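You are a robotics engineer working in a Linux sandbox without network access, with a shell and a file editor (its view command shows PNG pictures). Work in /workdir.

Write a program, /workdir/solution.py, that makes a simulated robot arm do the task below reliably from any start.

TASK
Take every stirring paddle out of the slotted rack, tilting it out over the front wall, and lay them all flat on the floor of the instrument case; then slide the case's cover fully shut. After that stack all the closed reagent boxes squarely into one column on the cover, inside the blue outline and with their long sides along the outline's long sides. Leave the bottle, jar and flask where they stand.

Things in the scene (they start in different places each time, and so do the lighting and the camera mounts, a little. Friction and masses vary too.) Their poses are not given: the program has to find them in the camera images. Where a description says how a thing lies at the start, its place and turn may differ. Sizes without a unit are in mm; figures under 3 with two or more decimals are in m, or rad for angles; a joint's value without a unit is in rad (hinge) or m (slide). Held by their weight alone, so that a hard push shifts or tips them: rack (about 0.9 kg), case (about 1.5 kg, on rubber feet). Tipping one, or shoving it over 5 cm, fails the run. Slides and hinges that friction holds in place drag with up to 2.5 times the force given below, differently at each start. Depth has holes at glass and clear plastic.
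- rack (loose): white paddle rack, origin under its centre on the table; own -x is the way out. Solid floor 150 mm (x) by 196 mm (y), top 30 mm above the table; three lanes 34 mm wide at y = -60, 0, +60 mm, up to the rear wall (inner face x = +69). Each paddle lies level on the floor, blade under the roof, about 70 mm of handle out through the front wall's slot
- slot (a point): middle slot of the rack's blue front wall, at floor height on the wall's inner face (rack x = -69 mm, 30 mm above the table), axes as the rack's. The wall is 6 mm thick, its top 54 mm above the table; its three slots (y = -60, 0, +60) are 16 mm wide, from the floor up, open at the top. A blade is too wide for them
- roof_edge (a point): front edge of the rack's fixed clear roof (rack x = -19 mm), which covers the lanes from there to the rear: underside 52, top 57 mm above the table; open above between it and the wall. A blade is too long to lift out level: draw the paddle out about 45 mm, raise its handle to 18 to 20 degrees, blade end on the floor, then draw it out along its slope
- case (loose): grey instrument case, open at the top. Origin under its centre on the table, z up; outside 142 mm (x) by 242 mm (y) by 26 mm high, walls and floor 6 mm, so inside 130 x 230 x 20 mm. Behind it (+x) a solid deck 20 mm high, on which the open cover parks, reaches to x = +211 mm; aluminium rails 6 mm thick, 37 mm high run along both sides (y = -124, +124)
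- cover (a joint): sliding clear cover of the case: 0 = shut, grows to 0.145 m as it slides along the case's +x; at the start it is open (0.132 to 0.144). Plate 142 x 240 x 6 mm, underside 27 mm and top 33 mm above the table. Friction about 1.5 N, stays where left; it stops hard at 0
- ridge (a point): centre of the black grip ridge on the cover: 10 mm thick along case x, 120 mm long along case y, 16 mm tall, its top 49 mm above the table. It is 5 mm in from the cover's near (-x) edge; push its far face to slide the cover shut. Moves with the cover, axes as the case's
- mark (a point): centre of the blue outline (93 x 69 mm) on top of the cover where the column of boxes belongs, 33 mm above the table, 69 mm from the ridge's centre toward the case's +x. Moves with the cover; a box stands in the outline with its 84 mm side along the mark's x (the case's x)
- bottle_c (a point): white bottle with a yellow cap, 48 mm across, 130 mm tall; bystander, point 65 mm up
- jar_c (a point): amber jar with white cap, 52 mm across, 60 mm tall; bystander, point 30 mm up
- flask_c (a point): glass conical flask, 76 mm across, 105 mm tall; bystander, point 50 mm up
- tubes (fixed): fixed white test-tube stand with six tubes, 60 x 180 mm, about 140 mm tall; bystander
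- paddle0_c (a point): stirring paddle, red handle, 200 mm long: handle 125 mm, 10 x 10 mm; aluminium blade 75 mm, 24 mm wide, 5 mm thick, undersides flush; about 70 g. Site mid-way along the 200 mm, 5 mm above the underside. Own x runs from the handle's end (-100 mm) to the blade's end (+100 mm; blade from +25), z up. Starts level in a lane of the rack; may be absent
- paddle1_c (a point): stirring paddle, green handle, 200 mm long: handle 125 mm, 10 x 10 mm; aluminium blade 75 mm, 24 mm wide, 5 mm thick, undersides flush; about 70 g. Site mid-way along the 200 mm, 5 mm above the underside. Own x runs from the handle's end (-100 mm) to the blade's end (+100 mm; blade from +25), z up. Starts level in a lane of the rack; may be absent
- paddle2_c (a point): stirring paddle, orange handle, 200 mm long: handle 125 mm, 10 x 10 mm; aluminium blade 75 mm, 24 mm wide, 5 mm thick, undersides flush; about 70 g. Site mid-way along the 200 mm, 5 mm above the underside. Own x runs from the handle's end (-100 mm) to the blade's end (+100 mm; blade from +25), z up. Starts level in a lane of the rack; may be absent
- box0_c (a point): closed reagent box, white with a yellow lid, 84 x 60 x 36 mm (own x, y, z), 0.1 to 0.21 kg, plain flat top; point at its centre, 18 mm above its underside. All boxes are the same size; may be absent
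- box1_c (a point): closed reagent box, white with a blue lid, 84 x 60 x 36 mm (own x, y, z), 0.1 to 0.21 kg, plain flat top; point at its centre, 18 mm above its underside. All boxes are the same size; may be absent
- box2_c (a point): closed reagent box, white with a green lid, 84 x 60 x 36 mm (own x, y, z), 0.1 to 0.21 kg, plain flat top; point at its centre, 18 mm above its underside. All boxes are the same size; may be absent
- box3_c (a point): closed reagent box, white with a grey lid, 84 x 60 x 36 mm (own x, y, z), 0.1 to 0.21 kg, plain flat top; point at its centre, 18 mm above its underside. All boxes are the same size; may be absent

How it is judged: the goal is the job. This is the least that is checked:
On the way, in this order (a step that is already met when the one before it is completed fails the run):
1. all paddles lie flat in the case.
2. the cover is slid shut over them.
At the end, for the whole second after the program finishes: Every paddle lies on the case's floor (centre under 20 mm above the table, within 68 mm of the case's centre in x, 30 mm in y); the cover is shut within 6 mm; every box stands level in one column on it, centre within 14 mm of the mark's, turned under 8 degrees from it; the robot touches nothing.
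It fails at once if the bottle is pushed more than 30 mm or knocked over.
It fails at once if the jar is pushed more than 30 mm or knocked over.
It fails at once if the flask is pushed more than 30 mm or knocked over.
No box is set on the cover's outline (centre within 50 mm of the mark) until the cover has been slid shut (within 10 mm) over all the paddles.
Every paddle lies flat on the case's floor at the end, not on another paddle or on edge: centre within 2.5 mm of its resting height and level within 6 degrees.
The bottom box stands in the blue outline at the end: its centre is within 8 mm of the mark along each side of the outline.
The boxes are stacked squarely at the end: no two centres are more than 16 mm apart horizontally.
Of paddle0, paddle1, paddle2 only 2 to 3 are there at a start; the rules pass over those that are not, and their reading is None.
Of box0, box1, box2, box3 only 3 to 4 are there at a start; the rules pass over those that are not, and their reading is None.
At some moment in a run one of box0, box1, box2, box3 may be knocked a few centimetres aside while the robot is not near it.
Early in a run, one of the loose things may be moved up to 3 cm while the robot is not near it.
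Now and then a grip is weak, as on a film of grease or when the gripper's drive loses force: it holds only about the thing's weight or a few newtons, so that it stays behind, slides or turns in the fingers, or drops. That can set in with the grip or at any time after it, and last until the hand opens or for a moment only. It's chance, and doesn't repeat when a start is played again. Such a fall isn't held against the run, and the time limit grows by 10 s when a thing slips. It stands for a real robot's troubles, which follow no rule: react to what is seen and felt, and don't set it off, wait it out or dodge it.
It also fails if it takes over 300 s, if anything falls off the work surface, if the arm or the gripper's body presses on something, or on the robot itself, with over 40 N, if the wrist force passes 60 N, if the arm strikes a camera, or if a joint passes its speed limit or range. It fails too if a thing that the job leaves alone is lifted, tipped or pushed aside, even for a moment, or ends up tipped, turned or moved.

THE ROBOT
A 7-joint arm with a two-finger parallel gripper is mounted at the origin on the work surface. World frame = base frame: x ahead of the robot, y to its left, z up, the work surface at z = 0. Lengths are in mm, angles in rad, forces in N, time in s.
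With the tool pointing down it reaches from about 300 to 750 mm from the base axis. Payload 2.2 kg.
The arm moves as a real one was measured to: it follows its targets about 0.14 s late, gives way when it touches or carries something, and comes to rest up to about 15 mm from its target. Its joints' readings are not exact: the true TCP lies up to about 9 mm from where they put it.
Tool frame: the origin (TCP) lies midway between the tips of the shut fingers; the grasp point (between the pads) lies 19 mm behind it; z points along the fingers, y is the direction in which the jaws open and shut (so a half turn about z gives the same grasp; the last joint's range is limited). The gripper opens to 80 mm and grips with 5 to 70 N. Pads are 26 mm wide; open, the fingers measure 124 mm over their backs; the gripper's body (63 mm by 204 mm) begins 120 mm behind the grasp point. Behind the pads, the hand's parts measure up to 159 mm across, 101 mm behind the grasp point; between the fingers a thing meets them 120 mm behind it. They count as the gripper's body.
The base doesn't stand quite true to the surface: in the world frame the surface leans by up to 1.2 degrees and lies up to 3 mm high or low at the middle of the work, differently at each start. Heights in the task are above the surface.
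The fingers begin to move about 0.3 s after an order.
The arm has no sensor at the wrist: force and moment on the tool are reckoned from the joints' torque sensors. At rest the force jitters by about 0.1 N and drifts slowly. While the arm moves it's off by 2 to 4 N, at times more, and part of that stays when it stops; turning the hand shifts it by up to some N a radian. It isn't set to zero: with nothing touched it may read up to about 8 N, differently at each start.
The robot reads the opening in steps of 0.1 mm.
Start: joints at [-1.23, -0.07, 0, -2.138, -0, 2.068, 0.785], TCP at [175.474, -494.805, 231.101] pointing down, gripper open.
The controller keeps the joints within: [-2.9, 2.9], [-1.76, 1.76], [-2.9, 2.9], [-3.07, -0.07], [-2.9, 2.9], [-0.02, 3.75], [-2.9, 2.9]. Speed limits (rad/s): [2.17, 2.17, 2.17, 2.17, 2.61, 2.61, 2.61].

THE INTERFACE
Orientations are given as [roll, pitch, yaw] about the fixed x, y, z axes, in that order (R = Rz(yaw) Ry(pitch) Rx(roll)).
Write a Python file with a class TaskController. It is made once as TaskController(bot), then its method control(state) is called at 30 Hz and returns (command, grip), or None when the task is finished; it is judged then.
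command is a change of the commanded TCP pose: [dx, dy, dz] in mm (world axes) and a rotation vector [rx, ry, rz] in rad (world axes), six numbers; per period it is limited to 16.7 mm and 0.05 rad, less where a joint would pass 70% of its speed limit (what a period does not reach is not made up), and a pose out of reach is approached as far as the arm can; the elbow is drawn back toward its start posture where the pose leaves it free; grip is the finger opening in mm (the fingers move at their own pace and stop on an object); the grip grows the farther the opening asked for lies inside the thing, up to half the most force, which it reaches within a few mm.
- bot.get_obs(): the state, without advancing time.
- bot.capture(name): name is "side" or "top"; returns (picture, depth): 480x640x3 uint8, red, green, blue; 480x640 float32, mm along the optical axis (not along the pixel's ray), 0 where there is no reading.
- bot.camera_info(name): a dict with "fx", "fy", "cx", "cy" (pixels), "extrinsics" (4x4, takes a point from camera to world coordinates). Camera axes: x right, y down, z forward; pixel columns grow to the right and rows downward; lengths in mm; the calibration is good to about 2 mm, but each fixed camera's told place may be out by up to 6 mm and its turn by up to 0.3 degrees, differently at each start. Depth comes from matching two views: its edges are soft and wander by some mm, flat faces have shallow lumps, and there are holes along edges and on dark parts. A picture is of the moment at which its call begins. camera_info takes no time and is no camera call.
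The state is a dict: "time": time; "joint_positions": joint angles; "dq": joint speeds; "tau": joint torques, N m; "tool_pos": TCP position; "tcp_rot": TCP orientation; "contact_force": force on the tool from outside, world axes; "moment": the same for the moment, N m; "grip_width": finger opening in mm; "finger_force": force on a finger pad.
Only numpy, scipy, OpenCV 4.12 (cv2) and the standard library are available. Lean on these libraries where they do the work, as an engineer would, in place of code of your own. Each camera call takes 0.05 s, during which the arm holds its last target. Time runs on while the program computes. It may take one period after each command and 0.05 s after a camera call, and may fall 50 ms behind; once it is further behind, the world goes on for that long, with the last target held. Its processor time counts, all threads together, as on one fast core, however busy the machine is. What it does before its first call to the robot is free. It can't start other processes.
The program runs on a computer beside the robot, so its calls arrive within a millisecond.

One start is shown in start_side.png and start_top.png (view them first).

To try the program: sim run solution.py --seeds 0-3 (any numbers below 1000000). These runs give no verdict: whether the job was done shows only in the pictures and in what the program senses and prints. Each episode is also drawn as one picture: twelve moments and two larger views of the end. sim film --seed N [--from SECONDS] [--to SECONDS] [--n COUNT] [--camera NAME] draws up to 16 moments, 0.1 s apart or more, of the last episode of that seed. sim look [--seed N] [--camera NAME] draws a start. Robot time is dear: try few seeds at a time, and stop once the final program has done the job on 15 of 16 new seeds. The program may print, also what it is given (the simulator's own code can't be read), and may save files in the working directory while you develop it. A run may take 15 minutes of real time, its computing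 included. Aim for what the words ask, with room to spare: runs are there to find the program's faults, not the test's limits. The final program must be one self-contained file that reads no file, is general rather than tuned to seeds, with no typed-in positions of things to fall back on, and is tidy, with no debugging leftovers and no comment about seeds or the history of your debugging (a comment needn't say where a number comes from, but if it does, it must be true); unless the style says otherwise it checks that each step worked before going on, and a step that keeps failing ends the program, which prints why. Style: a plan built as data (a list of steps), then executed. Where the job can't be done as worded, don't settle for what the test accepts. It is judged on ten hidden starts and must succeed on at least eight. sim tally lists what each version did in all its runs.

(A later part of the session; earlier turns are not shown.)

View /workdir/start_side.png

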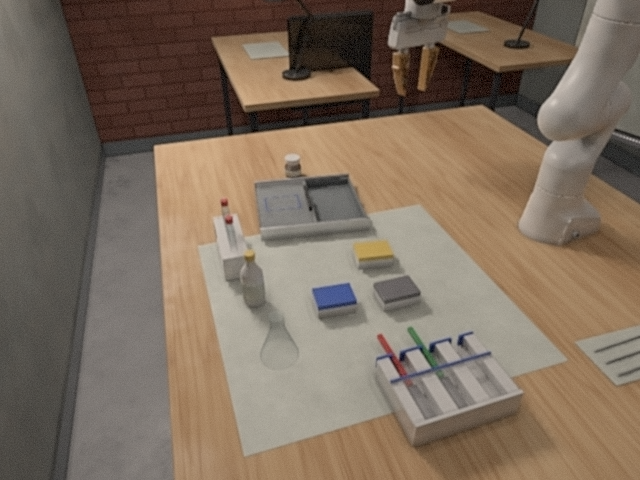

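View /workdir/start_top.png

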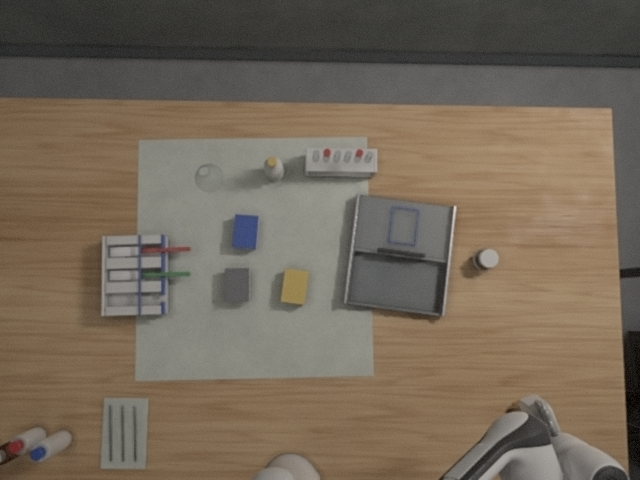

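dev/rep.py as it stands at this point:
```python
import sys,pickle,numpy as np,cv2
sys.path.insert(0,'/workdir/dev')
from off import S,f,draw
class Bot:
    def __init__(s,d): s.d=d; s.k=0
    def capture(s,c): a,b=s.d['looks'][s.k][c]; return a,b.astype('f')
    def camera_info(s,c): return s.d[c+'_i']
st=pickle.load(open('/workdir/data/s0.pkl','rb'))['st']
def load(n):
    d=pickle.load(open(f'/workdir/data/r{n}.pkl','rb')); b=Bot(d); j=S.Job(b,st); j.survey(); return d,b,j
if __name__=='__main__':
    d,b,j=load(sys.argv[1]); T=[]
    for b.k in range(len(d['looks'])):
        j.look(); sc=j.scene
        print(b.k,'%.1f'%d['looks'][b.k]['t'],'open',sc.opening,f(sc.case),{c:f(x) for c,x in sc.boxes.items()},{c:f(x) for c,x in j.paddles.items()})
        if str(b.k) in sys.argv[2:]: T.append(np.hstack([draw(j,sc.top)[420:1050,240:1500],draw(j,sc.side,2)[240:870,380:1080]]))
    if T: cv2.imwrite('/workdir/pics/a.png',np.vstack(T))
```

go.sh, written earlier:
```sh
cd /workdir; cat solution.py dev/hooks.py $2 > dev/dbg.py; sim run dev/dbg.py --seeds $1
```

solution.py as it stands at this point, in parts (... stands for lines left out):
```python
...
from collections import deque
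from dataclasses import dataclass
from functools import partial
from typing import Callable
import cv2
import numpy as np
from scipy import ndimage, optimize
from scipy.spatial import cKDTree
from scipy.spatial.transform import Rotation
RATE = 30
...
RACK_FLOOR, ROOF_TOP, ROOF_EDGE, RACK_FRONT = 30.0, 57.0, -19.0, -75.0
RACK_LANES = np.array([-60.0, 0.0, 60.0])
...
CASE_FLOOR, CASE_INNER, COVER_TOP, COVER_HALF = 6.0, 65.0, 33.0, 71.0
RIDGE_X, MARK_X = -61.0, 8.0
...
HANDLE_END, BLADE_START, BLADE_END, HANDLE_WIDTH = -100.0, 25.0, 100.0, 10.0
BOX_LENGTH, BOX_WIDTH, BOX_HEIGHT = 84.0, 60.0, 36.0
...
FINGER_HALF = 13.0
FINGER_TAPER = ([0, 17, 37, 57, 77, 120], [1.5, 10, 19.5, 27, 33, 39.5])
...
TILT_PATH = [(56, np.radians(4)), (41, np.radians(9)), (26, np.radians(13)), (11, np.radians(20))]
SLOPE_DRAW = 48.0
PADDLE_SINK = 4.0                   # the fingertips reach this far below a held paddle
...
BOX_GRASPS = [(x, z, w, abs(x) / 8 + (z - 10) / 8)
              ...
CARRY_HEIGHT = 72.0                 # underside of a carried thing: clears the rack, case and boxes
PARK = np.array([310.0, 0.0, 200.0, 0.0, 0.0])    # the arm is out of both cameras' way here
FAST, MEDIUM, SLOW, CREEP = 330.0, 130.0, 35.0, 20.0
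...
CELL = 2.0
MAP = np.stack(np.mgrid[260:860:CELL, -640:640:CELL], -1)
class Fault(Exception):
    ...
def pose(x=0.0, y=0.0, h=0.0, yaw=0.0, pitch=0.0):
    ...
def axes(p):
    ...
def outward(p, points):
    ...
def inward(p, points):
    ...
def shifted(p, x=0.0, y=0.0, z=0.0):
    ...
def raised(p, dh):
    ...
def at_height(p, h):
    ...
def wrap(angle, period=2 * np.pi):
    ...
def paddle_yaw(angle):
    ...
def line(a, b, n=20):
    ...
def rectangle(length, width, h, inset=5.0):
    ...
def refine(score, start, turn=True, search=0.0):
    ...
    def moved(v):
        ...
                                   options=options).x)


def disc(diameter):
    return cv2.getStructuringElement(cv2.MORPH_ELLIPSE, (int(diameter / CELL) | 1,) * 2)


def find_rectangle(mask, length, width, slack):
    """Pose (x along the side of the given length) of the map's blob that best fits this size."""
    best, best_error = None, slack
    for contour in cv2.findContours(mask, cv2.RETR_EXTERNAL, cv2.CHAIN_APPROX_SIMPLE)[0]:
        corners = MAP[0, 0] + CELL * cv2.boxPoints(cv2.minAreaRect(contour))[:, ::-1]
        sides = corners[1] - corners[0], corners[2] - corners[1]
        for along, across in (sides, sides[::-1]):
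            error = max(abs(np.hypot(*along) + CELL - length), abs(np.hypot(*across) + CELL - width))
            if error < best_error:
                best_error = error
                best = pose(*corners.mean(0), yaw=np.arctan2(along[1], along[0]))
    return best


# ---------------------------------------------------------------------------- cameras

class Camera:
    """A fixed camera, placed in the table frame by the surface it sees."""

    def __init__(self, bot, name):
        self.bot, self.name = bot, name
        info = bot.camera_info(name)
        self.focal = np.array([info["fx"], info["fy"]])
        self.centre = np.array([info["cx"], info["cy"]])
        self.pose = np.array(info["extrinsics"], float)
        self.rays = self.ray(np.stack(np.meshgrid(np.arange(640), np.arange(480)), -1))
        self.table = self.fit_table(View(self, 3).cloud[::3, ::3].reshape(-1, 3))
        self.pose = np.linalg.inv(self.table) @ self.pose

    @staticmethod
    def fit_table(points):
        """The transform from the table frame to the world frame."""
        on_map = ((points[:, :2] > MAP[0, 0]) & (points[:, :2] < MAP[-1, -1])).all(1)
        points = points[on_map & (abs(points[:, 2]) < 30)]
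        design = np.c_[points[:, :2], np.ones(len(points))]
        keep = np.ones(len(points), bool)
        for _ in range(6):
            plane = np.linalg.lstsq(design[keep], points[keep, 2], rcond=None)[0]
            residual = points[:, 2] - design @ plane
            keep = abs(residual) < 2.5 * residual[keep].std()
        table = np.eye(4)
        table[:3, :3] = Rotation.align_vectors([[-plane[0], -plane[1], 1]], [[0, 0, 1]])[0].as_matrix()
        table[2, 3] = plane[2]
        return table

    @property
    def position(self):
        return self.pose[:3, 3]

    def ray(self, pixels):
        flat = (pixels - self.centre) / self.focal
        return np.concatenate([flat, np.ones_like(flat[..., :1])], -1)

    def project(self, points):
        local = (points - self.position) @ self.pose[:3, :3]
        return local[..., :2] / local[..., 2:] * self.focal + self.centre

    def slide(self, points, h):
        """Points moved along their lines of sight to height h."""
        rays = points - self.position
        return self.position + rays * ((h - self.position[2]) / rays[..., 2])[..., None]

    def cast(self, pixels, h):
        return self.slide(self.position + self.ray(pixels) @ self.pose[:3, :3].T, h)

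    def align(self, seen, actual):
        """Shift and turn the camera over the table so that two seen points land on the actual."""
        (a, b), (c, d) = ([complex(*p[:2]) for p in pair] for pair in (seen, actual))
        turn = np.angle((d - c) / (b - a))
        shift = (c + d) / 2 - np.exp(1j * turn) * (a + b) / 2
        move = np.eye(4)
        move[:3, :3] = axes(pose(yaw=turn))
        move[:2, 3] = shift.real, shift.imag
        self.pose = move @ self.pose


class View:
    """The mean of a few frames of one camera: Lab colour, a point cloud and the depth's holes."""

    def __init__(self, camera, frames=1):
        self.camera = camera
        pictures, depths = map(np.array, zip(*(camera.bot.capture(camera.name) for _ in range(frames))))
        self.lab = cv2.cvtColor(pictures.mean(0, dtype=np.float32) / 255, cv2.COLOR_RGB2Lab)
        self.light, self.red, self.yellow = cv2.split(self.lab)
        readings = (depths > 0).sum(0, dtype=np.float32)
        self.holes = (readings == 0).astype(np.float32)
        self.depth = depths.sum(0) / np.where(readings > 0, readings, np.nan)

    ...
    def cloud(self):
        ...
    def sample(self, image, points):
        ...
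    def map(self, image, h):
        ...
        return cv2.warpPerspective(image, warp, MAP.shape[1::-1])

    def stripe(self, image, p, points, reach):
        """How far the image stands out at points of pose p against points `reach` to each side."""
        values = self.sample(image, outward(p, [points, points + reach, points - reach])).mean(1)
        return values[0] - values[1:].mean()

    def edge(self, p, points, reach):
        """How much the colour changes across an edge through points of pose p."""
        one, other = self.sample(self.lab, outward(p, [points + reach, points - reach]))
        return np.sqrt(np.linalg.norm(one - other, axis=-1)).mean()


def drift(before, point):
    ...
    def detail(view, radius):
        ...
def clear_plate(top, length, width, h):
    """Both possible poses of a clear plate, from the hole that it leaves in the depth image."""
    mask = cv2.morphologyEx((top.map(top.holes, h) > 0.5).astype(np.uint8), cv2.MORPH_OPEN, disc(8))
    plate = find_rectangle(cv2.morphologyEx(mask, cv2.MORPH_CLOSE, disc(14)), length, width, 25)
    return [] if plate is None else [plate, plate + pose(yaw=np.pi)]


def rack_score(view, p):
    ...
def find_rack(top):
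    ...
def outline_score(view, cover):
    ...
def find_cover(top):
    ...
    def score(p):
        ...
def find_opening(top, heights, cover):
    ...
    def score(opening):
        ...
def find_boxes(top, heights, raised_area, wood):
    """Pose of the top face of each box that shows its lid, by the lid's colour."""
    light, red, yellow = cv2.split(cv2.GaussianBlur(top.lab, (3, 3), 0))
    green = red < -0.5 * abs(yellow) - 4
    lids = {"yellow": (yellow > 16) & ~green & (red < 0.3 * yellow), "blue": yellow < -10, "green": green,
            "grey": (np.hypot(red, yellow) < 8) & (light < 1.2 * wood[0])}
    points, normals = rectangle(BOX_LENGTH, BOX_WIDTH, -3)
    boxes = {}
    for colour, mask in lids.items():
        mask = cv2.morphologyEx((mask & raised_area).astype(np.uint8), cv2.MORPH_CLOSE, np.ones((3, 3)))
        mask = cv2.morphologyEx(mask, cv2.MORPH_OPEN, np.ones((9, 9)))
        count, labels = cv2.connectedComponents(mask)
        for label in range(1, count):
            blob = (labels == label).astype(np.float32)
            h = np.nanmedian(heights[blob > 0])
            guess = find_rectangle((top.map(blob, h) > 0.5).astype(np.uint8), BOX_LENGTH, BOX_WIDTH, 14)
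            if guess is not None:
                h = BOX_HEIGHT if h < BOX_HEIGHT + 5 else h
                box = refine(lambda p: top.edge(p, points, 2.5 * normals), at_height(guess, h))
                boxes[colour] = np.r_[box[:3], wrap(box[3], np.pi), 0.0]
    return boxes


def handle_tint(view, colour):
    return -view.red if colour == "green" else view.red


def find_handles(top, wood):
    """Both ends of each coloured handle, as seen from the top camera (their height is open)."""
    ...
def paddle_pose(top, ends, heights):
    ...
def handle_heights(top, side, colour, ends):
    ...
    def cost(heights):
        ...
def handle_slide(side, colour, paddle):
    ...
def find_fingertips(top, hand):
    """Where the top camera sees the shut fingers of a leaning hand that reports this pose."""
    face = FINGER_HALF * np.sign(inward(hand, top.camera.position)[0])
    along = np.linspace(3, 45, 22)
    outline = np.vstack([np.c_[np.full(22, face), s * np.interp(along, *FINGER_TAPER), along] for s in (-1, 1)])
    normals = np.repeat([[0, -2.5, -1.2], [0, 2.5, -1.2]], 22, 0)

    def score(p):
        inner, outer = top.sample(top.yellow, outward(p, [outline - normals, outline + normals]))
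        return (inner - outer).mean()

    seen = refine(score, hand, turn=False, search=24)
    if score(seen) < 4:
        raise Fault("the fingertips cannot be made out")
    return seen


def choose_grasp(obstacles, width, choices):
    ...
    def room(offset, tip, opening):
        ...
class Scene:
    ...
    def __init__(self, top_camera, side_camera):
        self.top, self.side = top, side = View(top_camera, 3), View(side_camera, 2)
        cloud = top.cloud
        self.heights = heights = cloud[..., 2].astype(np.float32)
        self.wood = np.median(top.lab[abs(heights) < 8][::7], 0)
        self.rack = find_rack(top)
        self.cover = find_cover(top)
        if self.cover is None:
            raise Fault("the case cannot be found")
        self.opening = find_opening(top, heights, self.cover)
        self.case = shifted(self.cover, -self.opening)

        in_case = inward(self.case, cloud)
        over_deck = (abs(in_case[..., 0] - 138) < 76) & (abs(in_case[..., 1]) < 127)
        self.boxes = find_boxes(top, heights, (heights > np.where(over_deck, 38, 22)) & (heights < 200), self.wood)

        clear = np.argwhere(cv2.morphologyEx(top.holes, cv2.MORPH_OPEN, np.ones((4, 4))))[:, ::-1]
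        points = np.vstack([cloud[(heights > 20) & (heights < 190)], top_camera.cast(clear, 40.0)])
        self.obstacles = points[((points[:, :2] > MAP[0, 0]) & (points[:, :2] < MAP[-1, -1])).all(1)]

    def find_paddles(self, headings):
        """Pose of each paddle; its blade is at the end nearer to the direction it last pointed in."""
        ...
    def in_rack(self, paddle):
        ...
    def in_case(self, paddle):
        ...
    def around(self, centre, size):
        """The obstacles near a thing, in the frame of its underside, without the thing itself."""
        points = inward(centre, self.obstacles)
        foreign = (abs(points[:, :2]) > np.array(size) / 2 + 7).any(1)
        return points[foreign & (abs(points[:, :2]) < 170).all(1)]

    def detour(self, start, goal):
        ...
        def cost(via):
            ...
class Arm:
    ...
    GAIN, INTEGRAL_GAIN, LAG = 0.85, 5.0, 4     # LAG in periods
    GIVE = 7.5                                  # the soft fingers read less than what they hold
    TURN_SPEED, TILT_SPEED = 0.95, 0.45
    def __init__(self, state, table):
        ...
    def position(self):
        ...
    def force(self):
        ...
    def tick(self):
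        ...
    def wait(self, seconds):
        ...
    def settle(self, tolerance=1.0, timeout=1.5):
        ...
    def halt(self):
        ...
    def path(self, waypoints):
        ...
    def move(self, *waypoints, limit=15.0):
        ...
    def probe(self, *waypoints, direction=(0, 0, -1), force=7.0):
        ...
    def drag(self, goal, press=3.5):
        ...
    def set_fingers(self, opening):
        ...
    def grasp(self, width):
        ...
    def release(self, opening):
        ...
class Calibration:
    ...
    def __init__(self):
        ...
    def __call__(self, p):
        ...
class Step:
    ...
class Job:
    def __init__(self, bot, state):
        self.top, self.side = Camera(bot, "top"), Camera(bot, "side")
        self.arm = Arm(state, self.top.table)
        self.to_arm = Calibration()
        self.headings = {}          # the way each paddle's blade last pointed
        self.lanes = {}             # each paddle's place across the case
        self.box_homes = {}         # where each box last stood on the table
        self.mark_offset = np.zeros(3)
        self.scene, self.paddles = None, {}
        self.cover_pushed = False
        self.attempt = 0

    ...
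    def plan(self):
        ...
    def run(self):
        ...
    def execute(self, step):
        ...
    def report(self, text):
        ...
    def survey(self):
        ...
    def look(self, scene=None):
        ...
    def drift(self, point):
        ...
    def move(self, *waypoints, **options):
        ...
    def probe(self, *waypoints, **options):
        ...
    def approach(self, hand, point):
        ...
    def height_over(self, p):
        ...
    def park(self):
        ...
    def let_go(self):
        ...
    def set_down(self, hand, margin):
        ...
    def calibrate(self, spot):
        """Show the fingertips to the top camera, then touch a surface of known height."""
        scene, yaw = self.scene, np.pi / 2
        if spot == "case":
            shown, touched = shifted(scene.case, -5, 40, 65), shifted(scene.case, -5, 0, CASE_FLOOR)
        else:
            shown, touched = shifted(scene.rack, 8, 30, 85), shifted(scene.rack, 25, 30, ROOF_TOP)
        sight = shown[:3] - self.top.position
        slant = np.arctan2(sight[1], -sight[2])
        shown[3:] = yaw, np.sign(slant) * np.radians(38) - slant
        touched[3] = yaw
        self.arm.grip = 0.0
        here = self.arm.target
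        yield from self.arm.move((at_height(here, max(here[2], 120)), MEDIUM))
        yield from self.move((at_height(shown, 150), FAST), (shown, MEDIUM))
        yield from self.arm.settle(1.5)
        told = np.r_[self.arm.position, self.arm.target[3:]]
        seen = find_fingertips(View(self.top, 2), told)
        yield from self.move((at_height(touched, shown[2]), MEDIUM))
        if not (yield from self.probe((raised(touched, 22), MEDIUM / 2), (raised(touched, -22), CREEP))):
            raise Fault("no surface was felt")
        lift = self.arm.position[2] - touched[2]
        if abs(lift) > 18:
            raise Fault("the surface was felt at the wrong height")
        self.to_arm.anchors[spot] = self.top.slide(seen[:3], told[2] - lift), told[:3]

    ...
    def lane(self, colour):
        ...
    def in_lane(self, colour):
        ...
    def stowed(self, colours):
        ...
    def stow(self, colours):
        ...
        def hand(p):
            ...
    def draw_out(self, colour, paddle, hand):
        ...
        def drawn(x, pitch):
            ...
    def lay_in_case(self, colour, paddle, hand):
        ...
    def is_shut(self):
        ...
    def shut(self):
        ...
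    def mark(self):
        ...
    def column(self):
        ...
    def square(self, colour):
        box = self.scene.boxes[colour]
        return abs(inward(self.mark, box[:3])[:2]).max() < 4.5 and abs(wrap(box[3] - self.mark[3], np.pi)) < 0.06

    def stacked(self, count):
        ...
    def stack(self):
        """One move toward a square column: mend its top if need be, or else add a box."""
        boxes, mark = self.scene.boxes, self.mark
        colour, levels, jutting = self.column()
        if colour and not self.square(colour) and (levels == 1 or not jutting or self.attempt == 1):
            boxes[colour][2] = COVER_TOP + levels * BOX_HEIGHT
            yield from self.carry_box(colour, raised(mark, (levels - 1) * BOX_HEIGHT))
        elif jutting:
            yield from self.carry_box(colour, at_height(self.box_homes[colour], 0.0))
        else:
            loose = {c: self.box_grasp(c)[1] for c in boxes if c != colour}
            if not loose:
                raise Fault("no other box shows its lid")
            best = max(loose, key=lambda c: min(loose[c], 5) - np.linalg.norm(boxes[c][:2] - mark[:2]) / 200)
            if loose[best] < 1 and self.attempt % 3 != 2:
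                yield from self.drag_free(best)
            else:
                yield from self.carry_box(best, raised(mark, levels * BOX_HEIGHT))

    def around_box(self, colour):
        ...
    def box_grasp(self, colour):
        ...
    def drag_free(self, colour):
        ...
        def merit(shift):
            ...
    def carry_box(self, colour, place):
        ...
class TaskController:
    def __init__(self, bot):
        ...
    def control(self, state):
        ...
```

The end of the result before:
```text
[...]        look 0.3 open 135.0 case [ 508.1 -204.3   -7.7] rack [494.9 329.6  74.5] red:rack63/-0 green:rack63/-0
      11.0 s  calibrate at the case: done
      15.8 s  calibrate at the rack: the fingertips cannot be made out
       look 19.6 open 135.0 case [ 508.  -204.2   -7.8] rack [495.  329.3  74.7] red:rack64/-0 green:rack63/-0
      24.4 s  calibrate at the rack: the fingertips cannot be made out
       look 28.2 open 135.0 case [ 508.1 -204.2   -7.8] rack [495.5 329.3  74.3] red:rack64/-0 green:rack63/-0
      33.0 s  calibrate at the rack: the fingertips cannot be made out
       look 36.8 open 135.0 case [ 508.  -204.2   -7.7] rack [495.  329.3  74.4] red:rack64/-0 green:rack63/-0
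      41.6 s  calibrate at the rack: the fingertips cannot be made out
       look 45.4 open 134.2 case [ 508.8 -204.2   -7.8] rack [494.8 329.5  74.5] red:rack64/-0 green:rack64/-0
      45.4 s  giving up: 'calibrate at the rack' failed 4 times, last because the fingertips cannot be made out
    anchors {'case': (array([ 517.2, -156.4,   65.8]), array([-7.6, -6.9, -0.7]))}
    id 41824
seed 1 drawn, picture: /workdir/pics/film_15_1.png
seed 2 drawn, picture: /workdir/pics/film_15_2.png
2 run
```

```bash
cd /workdir; cat > dev/v6.py <<'E'
import pickle,numpy as np,cv2,sys
T=[]
for n in sys.argv[1:]:
    d=pickle.load(open(f'data/r{n}.pkl','rb'))
    for im,px in d['shots'][:2]:
        T.append(cv2.resize(cv2.getRectSubPix(im.astype(np.uint8),(100,100),px),None,fx=4,fy=4,interpolation=cv2.INTER_CUBIC)); cv2.circle(T[-1],(200,200),2,(0,0,255),-1)
d=pickle.load(open(f'data/r43791.pkl','rb'));a,b=d['looks'][-1]['top']
R=[cv2.resize(x,(800,600),interpolation=cv2.INTER_CUBIC) for x in(a[200:320,330:490,::-1],cv2.applyColorMap(np.clip((1580-b[200:320,330:490].astype('f'))*1.1,0,255).astype(np.uint8),cv2.COLORMAP_TURBO))]
cv2.imwrite('pics/a.png',np.vstack([np.hstack(T),np.hstack(R)]))
E
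python3 dev/v6.py 43791 41824
```

View /workdir/pics/a.png

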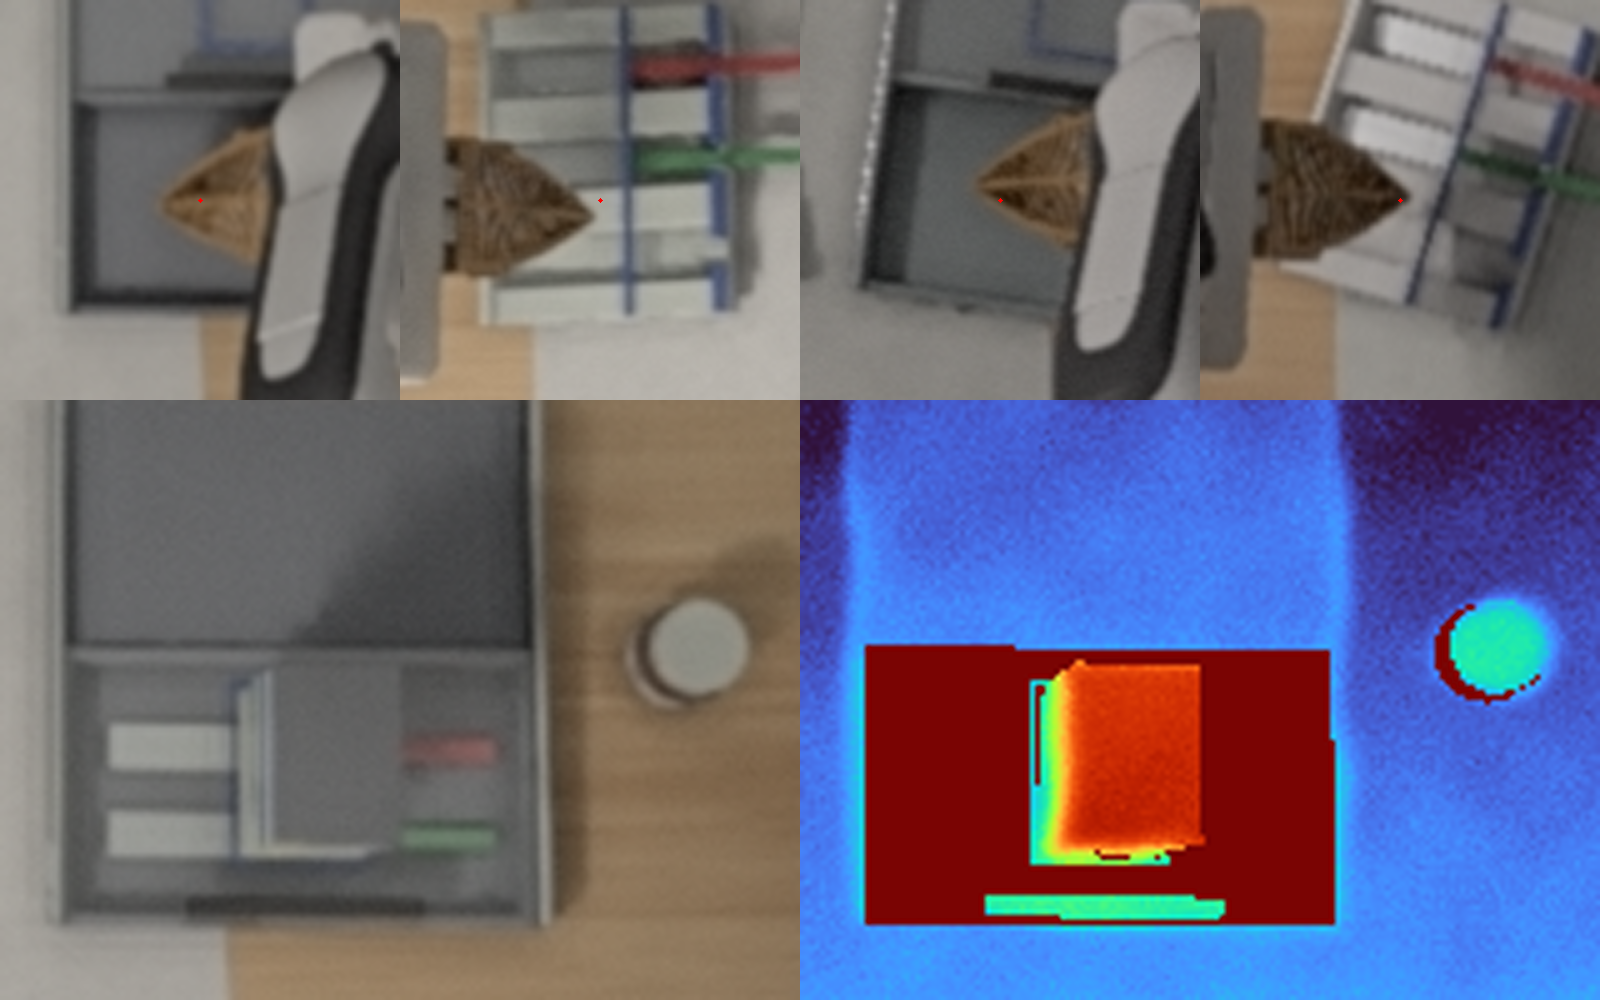

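```bash
cd /workdir; cat > dev/ed.py <<'E'
s=open('/workdir/solution.py').read()
def rep(a,b):
    global s
    assert s.count(a)>=1,a
    s=s.replace(a,b)
def between(a,b,new):
    global s
    i=s.index(a); j=s.index(b,i); s=s[:i]+new+s[j:]
def save(): open('/workdir/solution.py','w').write(s)
E
cd dev; python3 - <<'E'
from ed import *
rep('''        inner, outer = top.sample(top.yellow, outward(p, [outline - normals, outline + normals]))
        return (inner - outer).mean()
''','''        inner, outer = top.sample(top.lab, outward(p, [outline - normals, outline + normals]))
        return (inner - outer)[:, 2].mean() + 0.25 * abs(inner - outer)[:, 0].mean()
''')
rep("score(seen) < 4","score(seen) < 3")
rep("np.radians(38)","np.radians(40)")
between("\n    def edge(self","\n\ndef drift","")
rep('''        self.holes = (readings == 0).astype(np.float32)
''','''        self.holes = cv2.morphologyEx((readings == 0).astype(np.float32), cv2.MORPH_OPEN, np.ones((3, 3)))
''')
rep("a point cloud and the depth's holes","a point cloud and the depth's larger holes")
rep("np.argwhere(cv2.morphologyEx(top.holes, cv2.MORPH_OPEN, np.ones((4, 4))))","np.argwhere(top.holes)")
rep("mask = cv2.morphologyEx((top.map(top.holes, h) > 0.5).astype(np.uint8), cv2.MORPH_OPEN, disc(8))","mask = (top.map(top.holes, h) > 0.5).astype(np.uint8)")
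between("    points, normals = rectangle(BOX_LENGTH","def handle_tint",'''    points, normals = rectangle(BOX_LENGTH, BOX_WIDTH, -3)
    layers = np.dstack([top.lab, 20 * cv2.GaussianBlur(top.holes, (3, 3), 0)])

    def score(p):
        inner, outer = top.sample(layers, outward(p, [points - 2.5 * normals, points + 2.5 * normals]))
        return np.sqrt(np.linalg.norm(inner - outer, axis=-1)).mean()

    boxes = {}
    for colour, mask in lids.items():
        count, labels = cv2.connectedComponents(solid(mask & raised_area))
        for label in range(1, count):
            h = np.nanmedian(heights[labels == label])
            lid = solid((labels == label) & (abs(heights - h) < 16)).astype(np.float32)
            guess = find_rectangle((top.map(lid, h) > 0.5).astype(np.uint8), BOX_LENGTH, BOX_WIDTH, 14)
            if guess is not None:
                box = refine(score, at_height(guess, BOX_HEIGHT if h < BOX_HEIGHT + 5 else h))
                boxes[colour] = np.r_[box[:3], wrap(box[3], np.pi), 0.0]
    return boxes


''')
rep('''def find_rectangle(''','''def solid(mask):
    """A mask without its pinholes and its thin parts."""
    closed = cv2.morphologyEx(mask.astype(np.uint8), cv2.MORPH_CLOSE, np.ones((3, 3)))
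    return cv2.morphologyEx(closed, cv2.MORPH_OPEN, np.ones((9, 9)))


def find_rectangle(''')
rep("np.array(size) / 2 + 7","np.array(size) / 2 + 10")
rep('''            boxes[colour][2] = COVER_TOP + levels * BOX_HEIGHT
''','''            sideways = inward(mark, boxes[colour][:3])[1]
            if abs(sideways) < 9:
                self.aim -= sideways
            boxes[colour][2] = COVER_TOP + levels * BOX_HEIGHT
''')
rep("self.carry_box(colour, raised(mark, (levels - 1) * BOX_HEIGHT))","self.carry_box(colour, shifted(mark, 0, self.aim, (levels - 1) * BOX_HEIGHT))")
rep("self.carry_box(best, raised(mark, levels * BOX_HEIGHT))","self.carry_box(best, shifted(mark, 0, self.aim, levels * BOX_HEIGHT))")
rep('''        self.mark_offset = np.zeros(3)
''','''        self.mark_offset = np.zeros(3)
        self.aim = 0.0              # makes up for where the jaws centre a box, across the mark
''')
rep(".max() < 4.5 and",".max() < 5 and")
save()
E
cd ..; python3 dev/rep.py 43791 | cut -c1-250 | tail -9;  python3 dev/off.py | grep -v len; sh dev/go.sh 2-5
```

```text
7 115.8 open -1.5 [ 513.3 -229.6    0.    -1.5    0. ] {'blue': array([581.7,  94.8,  36. , -26.2,   0. ]), 'green': array([ 517.1, -229. ,  104.9,   -2.1,    0. ]), 'grey': array([437.9, 168.4,  36. , -13.4,   0. ])} {}
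8 130.1 open -0.75 [ 512.6 -229.6    0.    -1.5    0. ] {'blue': array([ 520. , -228.8,  141. ,   -2.1,    0. ]), 'grey': array([438. , 168.3,  36. , -13.5,   0. ])} {}
9 145.3 open -0.75 [ 512.7 -229.6    0.    -1.4    0. ] {'grey': array([ 518.5, -229.8,  174.3,   -2.1,    0. ])} {}
10 147.5 open -0.75 [ 512.6 -229.6    0.    -1.5    0. ] {'grey': array([ 518.4, -229.8,  174.6,   -2.1,    0. ])} {}
11 149.8 open -0.75 [ 512.6 -229.6    0.    -1.5    0. ] {'grey': array([ 518.2, -229.7,  175.2,   -2.1,    0. ])} {}
12 152.0 open 0.0 [ 511.9 -229.6    0.    -1.6    0. ] {'grey': array([ 518.3, -229.8,  174.9,   -2.1,    0. ])} {}
13 154.2 open -1.5 [ 513.2 -229.6    0.    -1.5    0. ] {'grey': array([ 517. , -229.7,  174.9,   -2.2,    0. ])} {}
14 156.5 open -3.0 [ 514.8 -229.7    0.    -1.6    0. ] {'grey': array([ 517.1, -229.8,  174.6,   -2.1,    0. ])} {}
15 158.7 open -4.5 [ 516.3 -229.7    0.    -1.6    0. ] {'grey': array([ 518. , -229.7,  175.3,   -2.1,    0. ])} {}
0 t 0.45 0.23 side shift [10.7  1.3  0. ] rack [588.3 366.5   0.   81.1   0. ] case [ 467.7 -273.     0.     3.4    0. ] open 136.5 markoff [-0.3 -0.   0. ] wood [52.5  6.8 15.9]
    {'yellow': array([461.5, 179.4,  36. ,   2. ,   0. ]), 'blue': array([467.4,  56.2,  36. ,   0.3,   0. ]), 'green': array([671.5,  60.7,  36. , -15.1,   0. ]), 'grey': array([700.4, 164.6,  36. ,   0.8,   0. ])}
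1 t 0.38 0.24 side shift [-3.9 11.2  0. ] rack [542.5 353.    0.   91.9   0. ] case [ 512.9 -229.5    0.    -1.6    0. ] open 136.5 markoff [ 1.  -0.1  0. ] wood [54.7  4.5 17.9]
    {'yellow': array([433.9,  19.9,  36. ,  12.3,   0. ]), 'blue': array([588.6,  88.5,  36. , -21.3,   0. ]), 'green': array([691.2, -25.9,  36. ,  -0.7,   0. ]), 'grey': array([437.9, 168.3,  36. , -13.6,   0. ])}
2 t 0.38 0.27 side shift [-0.7 -4.4  0. ] rack [494.6 329.6   0.   74.7   0. ] case [ 508.  -204.     0.    -7.8    0. ] open 135.0 markoff [-0.4 -1.6  0. ] wood [49.   5.3 16.6]
    {'yellow': array([665.9,  21.3,  36. ,  -6.3,   0. ]), 'blue': array([633. , 161.8,  36. ,  -6.2,   0. ]), 'green': array([503.9,  14. ,  36. ,  15.2,   0. ]), 'grey': array([494.1, 108. ,  36. ,   6.7,   0. ])}
3 t 0.38 0.25 side shift [-0.6 -5.7  0. ] rack [554.8 308.1   0.   86.4   0. ] case [ 450.7 -220.7    0.    -5.8    0. ] open 139.5 markoff [ 0.2 -0.9  0. ] wood [49.5  4.6 16.4]
    {'yellow': array([479.3, -21.8,  36. ,  13.9,   0. ]), 'blue': array([686.8, 140.6,  36. , -11.7,   0. ]), 'green': array([626.7,  38.6,  36. ,   1.9,   0. ]), 'grey': array([507.9, 102.3,  36. , -13.1,   0. ])}
4 t 0.35 0.23 side shift [-0.   0.9  0. ] rack [568.5 348.5   0.   81.8   0. ] case [ 487.9 -294.5    0.    -6.2    0. ] open 142.5 markoff [-1.2  0.5  0. ] wood [52.   5.9 17.2]
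    {'yellow': array([643.9,  43.5,  36. ,  -3.2,   0. ]), 'blue': array([539.1, -48.4,  36. ,   0.3,   0. ]), 'green': array([659.2, 153.1,  36. ,   5.1,   0. ]), 'grey': array([426.8, 145.8,  36. ,  -8.1,   0. ])}
5 t 0.38 0.26 side shift [ 3.6 -1.6 -0. ] rack [587.9 355.5   0.   79.2   0. ] case [ 500.3 -196.3    0.    -8.2    0. ] open 131.25 markoff [-0.2 -0.5  0. ] wood [50.2  3.4 14.8]
    {'yellow': array([687.8, 152.4,  36. ,  16.2,   0. ]), 'blue': array([450. ,   8. ,  36. ,   3.8,   0. ]), 'green': array([645.6,  47. ,  36. ,  -4.5,   0. ]), 'grey': array([524.9, 110. ,  36. ,  10.5,   0. ])}
6 t 0.36 0.25 side shift [-1.6 -3.3  0. ] rack [529.6 367.9   0.   87.2   0. ] case [ 519.9 -242.1    0.    -3.1    0. ] open 138.75 markoff [-0.   0.3  0. ] wood [52.   5.6 15.9]
    {'yellow': array([637.8, 126. ,  36. ,   8.1,   0. ]), 'blue': array([628.1,   3.8,  36. , -10.3,   0. ]), 'green': array([479.3, 116.8,  36. ,  -2.8,   0. ]), 'grey': array([470.1,  -6.3,  36. ,  12.6,   0. ])}
7 t 0.40 0.26 side shift [-1.5 -0.4 -0. ] rack [507.1 380.8   0.   79.9   0. ] case [ 441.1 -272.7    0.     5.4    0. ] open 139.5 markoff [-0.1  0.   0. ] wood [47.4  5.8 16.2]
    {'yellow': array([441. , -50.1,  36. , -11.3,   0. ]), 'blue': array([638.5, -12.5,  36. ,   1.6,   0. ]), 'green': array([475.8, 132. ,  36. , -17.4,   0. ]), 'grey': array([678.4,  98.7,  36. ,  -5.1,   0. ])}
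seed 2: ran (144.23 s, 1.67 s of it while the program computed)
  peaks (forces smoothed over 0.04 s; joint_speed as a share of its limit): {'wrist_N': 9.51, 'joint_speed': 0.76}
  printed:
       look 0.4 open 134.2 case [ 508.8 -204.    -7.8] rack [495.2 329.5  74.3] red:rack64/-0 green:rack64/-0
      11.2 s  calibrate at the case: done
       look 22.5 open 135.0 case [ 508.  -204.3   -7.7] rack [494.4 329.6  74.8] red:rack63/-0 green:rack64/-0
      22.5 s  calibrate at the rack: done
       slide -2.0
       slide -4.0
       set_down dh 0.1 exy [0.8 0. ] w 7.6 ff 41.2
       look 42.4 open 133.5 case [ 509.5 -204.6   -7.7] rack [494.8 329.6  74.6] red:[ 2.   2.4  0.  -0.8 -0. ] green:rack64/-0
      42.4 s  stow the red paddle: done
       slide -2.0
       slide -4.0
       set_down dh -0.1 exy [0.8 0.2] w 7.6 ff 41.4
       look 62.3 open 135.0 case [ 507.9 -204.2   -7.8] rack [495.  329.4  74.5] red:[ 1.4  0.7  0.  -0.7 -0. ] green:[ 3.2 -0.6  0.  -0.5 -0. ]
      62.3 s  stow the green paddle: done
       look 74.4 open -2.2 case [ 509.5 -204.8   -7.1] rack [494.6 329.6  74.7] yellow:[666.  21.  36.] blue:[633. 162.  36.] green:[504.  14.  36.] grey:[467. 143.  36.] (None, 0, False)
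      74.4 s  shut the cover: done
       carry green ((0, 10, 78.0), 8.0)
       set_down dh 3.2 exy [-3.6  1.1] w 57.7 ff 35.0
       look 88.0 open 0.0 case [ 507.3 -204.4   -7.2] rack [494.7 329.6  74.7] yellow:[666.  21.  36.] blue:[633. 162.  36.] green:[-5.2  1.1 34.7 -0.5] grey:[467. 143.  36.] ('green', 1, np.False_)
       carry green ((0, 16, 78.0), 8.0)
      96.8 s  stack box 1: nothing was felt underneath
       look 99.9 open 0.0 case [ 507.2 -204.5   -7.1] rack [495.  329.4  74.4] yellow:[666.  21.  36.] blue:[633. 162.  36.] green:[-2.6 -0.1 33.9 -0.2] grey:[467. 143.  36.] ('green', 1, np.False_)
      99.9 s  stack box 1: done
       carry yellow ((0, 10, 78.0), 8.0)
       set_down dh -0.9 exy [-0.6  0.4] w 57.9 ff 35.0
       look 113.5 open 0.0 case [ 507.4 -204.5   -7.2] rack [495.3 329.4  74.4] yellow:[-1.   2.  71.   0.2] blue:[633. 162.  36.] grey:[467. 143.  36.] ('yellow', 2, np.False_)
     113.5 s  stack box 2: done
       carry grey ((0, 10, 78.0), 8.0)
       set_down dh -0.5 exy [-0.7  0.4] w 58.0 ff 34.9
       look 127.8 open -0.8 case [ 508.1 -204.5   -7.1] rack [494.6 329.6  74.6] blue:[633. 162.  36.] grey:[ -3.6   1.9 106.4   0.6] ('grey', 3, np.False_)
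     127.8 s  stack box 3: done
       carry blue ((0, 10, 78.0), 8.0)
       set_down dh -0.5 exy [ 0.8 -1.2] w 57.9 ff 35.0
       look 142.6 open -1.5 case [ 508.9 -204.7   -7.1] rack [494.8 329.6  74.7] blue:[ -0.8   0.2 142.3  -0.2] ('blue', 4, np.False_)
     142.6 s  stack box 4: done
     142.6 s  the job is done
    anchors {'case': (array([ 518.9, -159.9,   65.5]), array([-8.8, -3.6, -0.7])), 'rack': (array([460.7, 347.2,  84.8]), array([-1.7, -4.6, -1.3]))}
    min finger force while holding 5.735881822183728 q range [-1.2 -0.8 -0.4 -2.9 -0.5  1.7 -1.7] [ 0.7  0.6  0.4 -1.7  0.6  2.7  1.2]
    id 41824
seed 3: ran (181.86 s, 1.77 s of it while the program computed)
  peaks (forces smoothed over 0.04 s; joint_speed as a share of its limit): {'wrist_N': 10.89, 'joint_speed': 0.75}
  printed:
       look 0.4 open 141.0 case [ 449.1 -221.    -5.6] rack [554.9 308.2  86.2] red:rack59/-0 orange:rack63/-0
      10.9 s  calibrate at the case: done
       look 22.0 open 139.5 case [ 450.7 -221.    -5.7] rack [554.7 308.3  86.4] red:rack59/-0 orange:rack63/-0
      22.0 s  calibrate at the rack: done
       slide -2.0
       slide -3.0
       set_down dh 0.3 exy [0.8 0.2] w 7.6 ff 41.6
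       look 42.2 open 140.2 case [ 449.8 -221.    -5.7] rack [554.5 308.7  86.1] red:[ 2.3  1.2  0.  -0.9 -0. ] orange:rack67/-0
      42.2 s  stow the red paddle: done
       slide -4.0
       slide 1.0
       set_down dh -0.5 exy [0.7 0.1] w 5.9 ff 39.1
       look 62.4 open 140.2 case [ 449.9 -221.3   -5.6] rack [555.1 308.4  86.2] red:[ 2.5  1.6  0.  -0.9 -0. ] orange:[ 4.4  1.7  0.  -1.3 -0. ]
      62.4 s  stow the orange paddle: done
       look 74.5 open -2.2 case [ 450.6 -221.    -5.6] rack [554.4 308.6  86.2] yellow:[479. -22.  36.] blue:[687. 140.  36.] green:[625.  39.  36.] grey:[490. 145.  36.] (None, 0, False)
      74.5 s  shut the cover: done
       carry yellow ((0, 10, 78.0), 8.0)
       set_down dh 0.2 exy [ 0.3 -0.6] w 57.9 ff 35.0
       look 89.7 open 143.2 case [ 589.  -235.4  174.1] rack [554.9 308.5  86.1] yellow:[ -20.1   -2.    34.4 -179.9] blue:[687. 141.  36.] green:[627.  39.  36.] grey:[490. 145.  36.] ('yellow', 1, np.True_)
       carry yellow ((0, 16, 78.0), 8.0)
     102.2 s  stack box 1: nothing was felt underneath
       look 107.6 open -0.8 case [ 450.2 -221.1   -5.4] rack [554.7 308.6  85.9] yellow:[-15.8   2.5  36.   -1.1] blue:[687. 140.  36.] green:[627.  39.  36.] grey:[490. 145.  36.] ('yellow', 1, np.False_)
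       carry yellow ((0, 16, 78.0), 8.0)
       set_down dh -0.1 exy [-2.8  1.4] w 57.5 ff 35.0
       look 120.7 open 144.0 case [ 589.4 -234.9  174.3] rack [554.9 308.6  85.9] yellow:[ -19.7   -3.4   35.2 -180.4] blue:[687. 141.  36.] green:[626.  38.  36.] grey:[490. 145.  36.] ('yellow', 1, np.True_)
       carry yellow ((0, 16, 78.0), 8.0)
       set_down dh 12.3 exy [ 0.3 -0.8] w 57.5 ff 35.0
       look 137.6 open -3.8 case [ 450.5 -221.1   -5.4] rack [554.4 308.6  86.3] yellow:[-22.1   0.9  45.   -0.6] blue:[687. 141.  36.] green:[627.  39.  36.] grey:[490. 145.  36.] ('yellow', 1, np.True_)
       carry yellow ((0, 16, 78.0), 8.0)
       set_down dh -2.1 exy [-0.6  0.1] w 58.0 ff 35.0
       look 151.2 open 0.8 case [ 449.3 -221.    -5.7] rack [554.7 308.3  86. ] yellow:[-7.4  5.1 35.8 -0.7] blue:[687. 141.  36.] green:[627.  39.  36.] grey:[490. 145.  36.] ('yellow', 1, np.False_)
       carry yellow ((0, 16, 78.0), 8.0)
       set_down dh -0.2 exy [-0.3 -0.1] w 57.5 ff 35.0
       look 163.3 open 142.5 case [ 589.1 -234.7  174.4] rack [555.  308.5  86.1] yellow:[ -21.    -0.1   35.9 -180.7] blue:[687. 140.  36.] green:[627.  38.  36.] grey:[490. 145.  36.] ('yellow', 1, np.True_)
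       carry yellow ((0, 16, 78.0), 8.0)
       set_down dh 11.0 exy [ 0.7 -0.9] w 57.6 ff 35.0
       look 180.2 open -3.0 case [ 450.  -221.    -5.3] rack [554.2 308.7  86.3] yellow:[-22.1   6.3  44.3   0.1] blue:[687. 140.  36.] green:[627.  39.  36.] grey:[490. 145.  36.] ('yellow', 1, np.True_)
     180.2 s  giving up: 'stack box 1' failed 7 times, last because its check did not hold
    anchors {'case': (array([ 451.9, -183.9,   62.5]), array([-3. ,  3.2,  2.5])), 'rack': (array([518.3, 321.1,  82.9]), array([ 4.6, -0.9,  4.8]))}
    min finger force while holding 4.806337729096413 q range [-1.2 -0.9 -0.5 -2.9 -0.5  1.7 -2.7] [ 0.6  0.6  0.5 -1.5  0.6  2.7  0.8]
    id 40598
seed 4: ran (40.65 s, 0.5 s of it while the program computed)
  peaks (forces smoothed over 0.04 s; joint_speed as a share of its limit): {'wrist_N': 10.45, 'joint_speed': 0.71}
  printed:
       look 0.4 open 141.8 case [ 488.5 -294.5   -6.2] rack [568.5 348.7  81.8] green:rack64/-0 orange:rack66/-0
      10.2 s  calibrate at the case: done
       look 21.9 open -6.0 case [ 625.2 -294.2  173.9] rack [568.7 348.5  81.8] green:rack64/-0 orange:rack66/-0
      21.9 s  calibrate at the rack: done
       slide -2.0
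       slide -2.0
      38.6 s  stow the green paddle: the hand met something
      39.4 s  giving up: the hand met something
    anchors {'case': (array([ 484.9, -249.9,   59.9]), array([ 4.2, -4.7,  4.7])), 'rack': (array([535.6, 360.5,  84. ]), array([ 8. , -4.6,  5.3]))}
    min finger force while holding 5.218700096011162 q range [-1.4 -0.8 -0.2 -2.8 -1.7  1.3 -2.9] [ 0.7  1.7  1.8 -1.2  0.5  2.6  0.9]
    id 43157
seed 5: ran (155.99 s, 1.88 s of it while the program computed)
  peaks (forces smoothed over 0.04 s; joint_speed as a share of its limit): {'wrist_N': 11.36, 'joint_speed': 0.76}
  printed:
       look 0.4 open 131.2 case [ 500.4 -196.1   -8.3] rack [588.1 355.6  79.2] red:rack66/-0 green:rack66/-0 orange:rack61/-0
      11.0 s  calibrate at the case: done
       look 22.4 open 132.0 case [ 499.4 -196.9   -8. ] rack [588.3 355.3  79. ] red:rack66/-0 green:rack66/-0 orange:rack62/-0
      22.4 s  calibrate at the rack: done
       slide -2.0
       slide -1.0
       set_down dh -0.6 exy [ 0.3 -0.2] w 5.9 ff 38.7
       look 42.9 open 132.0 case [ 499.3 -196.    -8.4] rack [588.3 355.4  79.1] red:[ 2.1  1.   0.   0.1 -0. ] green:rack66/-0 orange:rack62/-0
      42.9 s  stow the red paddle: done
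       slide -2.0
       slide -4.0
       set_down dh -1.3 exy [ 1.  -0.1] w 5.9 ff 40.6
       look 64.5 open 131.2 case [ 500.  -196.9   -8. ] rack [588.2 355.6  79.2] red:[ 3.6  1.6  0.  -0.5 -0. ] green:[ 2.2  1.5  0.  -0.5 -0. ] orange:rack62/-0
      64.5 s  stow the green paddle: done
       slide -3.0
       slide -3.0
       set_down dh -0.7 exy [1.1 0.3] w 5.9 ff 38.4
       look 84.9 open 131.2 case [ 500.1 -196.1   -8.3] rack [588.2 355.5  79.2] red:[ 2.5  1.8  0.   0.1 -0. ] green:[ 1.9  1.4  0.  -0.5 -0. ] orange:[ 1.3  0.3  0.   0.2 -0. ]
      84.9 s  stow the orange paddle: done
       look 97.3 open -1.5 case [ 499.5 -196.6   -7.9] rack [588.3 355.5  79.3] yellow:[688. 152.  36.] blue:[450.   8.  36.] green:[646.  47.  36.] grey:[541.  71.  36.] (None, 0, False)
      97.3 s  shut the cover: done
       carry blue ((0, 10, 78.0), 8.0)
       set_down dh 0.9 exy [-0.1  0.1] w 57.8 ff 35.0
       look 112.1 open -1.5 case [ 499.9 -196.7   -8. ] rack [588.3 355.6  79.1] yellow:[687. 152.  36.] blue:[-3.6  0.7 33.6  0.1] green:[646.  47.  36.] grey:[541.  71.  36.] ('blue', 1, np.False_)
     112.1 s  stack box 1: done
       carry grey ((0, 10, 78.0), 8.0)
       set_down dh 0.1 exy [ 0.8 -0.3] w 57.9 ff 35.0
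       look 125.3 open -0.8 case [ 499.3 -196.6   -8. ] rack [588.3 355.4  79.2] yellow:[688. 153.  36.] green:[646.  47.  36.] grey:[ 0.1  1.8 69.9  0.3] ('grey', 2, np.False_)
     125.3 s  stack box 2: done
       carry green ((0, 10, 78.0), 8.0)
       set_down dh -1.1 exy [-0.2  0.2] w 57.9 ff 35.0
       look 138.9 open -1.5 case [ 499.9 -196.6   -8. ] rack [588.4 355.4  79.2] yellow:[688. 152.  36.] green:[ -0.3   2.5 106.9   0.1] ('green', 3, np.False_)
     138.9 s  stack box 3: done
       carry yellow ((0, 10, 78.0), 8.0)
       set_down dh -1.2 exy [ 1.2 -0.9] w 57.9 ff 35.0
       look 154.2 open -1.5 case [ 499.9 -196.7   -8. ] rack [588.5 355.6  79.2] yellow:[  2.2   2.3 142.4   0.7] ('yellow', 4, np.False_)
     154.2 s  stack box 4: done
     154.2 s  the job is done
    anchors {'case': (array([ 501.4, -152.5,   58.8]), array([ 0.6, -3.3,  6. ])), 'rack': (array([555.3, 371.9,  84.2]), array([ 4.6, -6.1,  6.4]))}
    min finger force while holding 16.13732010126114 q range [-1.2 -0.8 -0.4 -2.8 -0.5  1.6 -1.7] [ 0.7  0.8  0.3 -1.1  0.6  2.7  1. ]
    id 42279
seed 2 drawn, picture: /workdir/pics/film_19_2.png
seed 3 drawn, picture: /workdir/pics/film_19_3.png
seed 4 drawn, picture: /workdir/pics/film_19_4.png
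seed 5 drawn, picture: /workdir/pics/film_19_5.png
4 run
```

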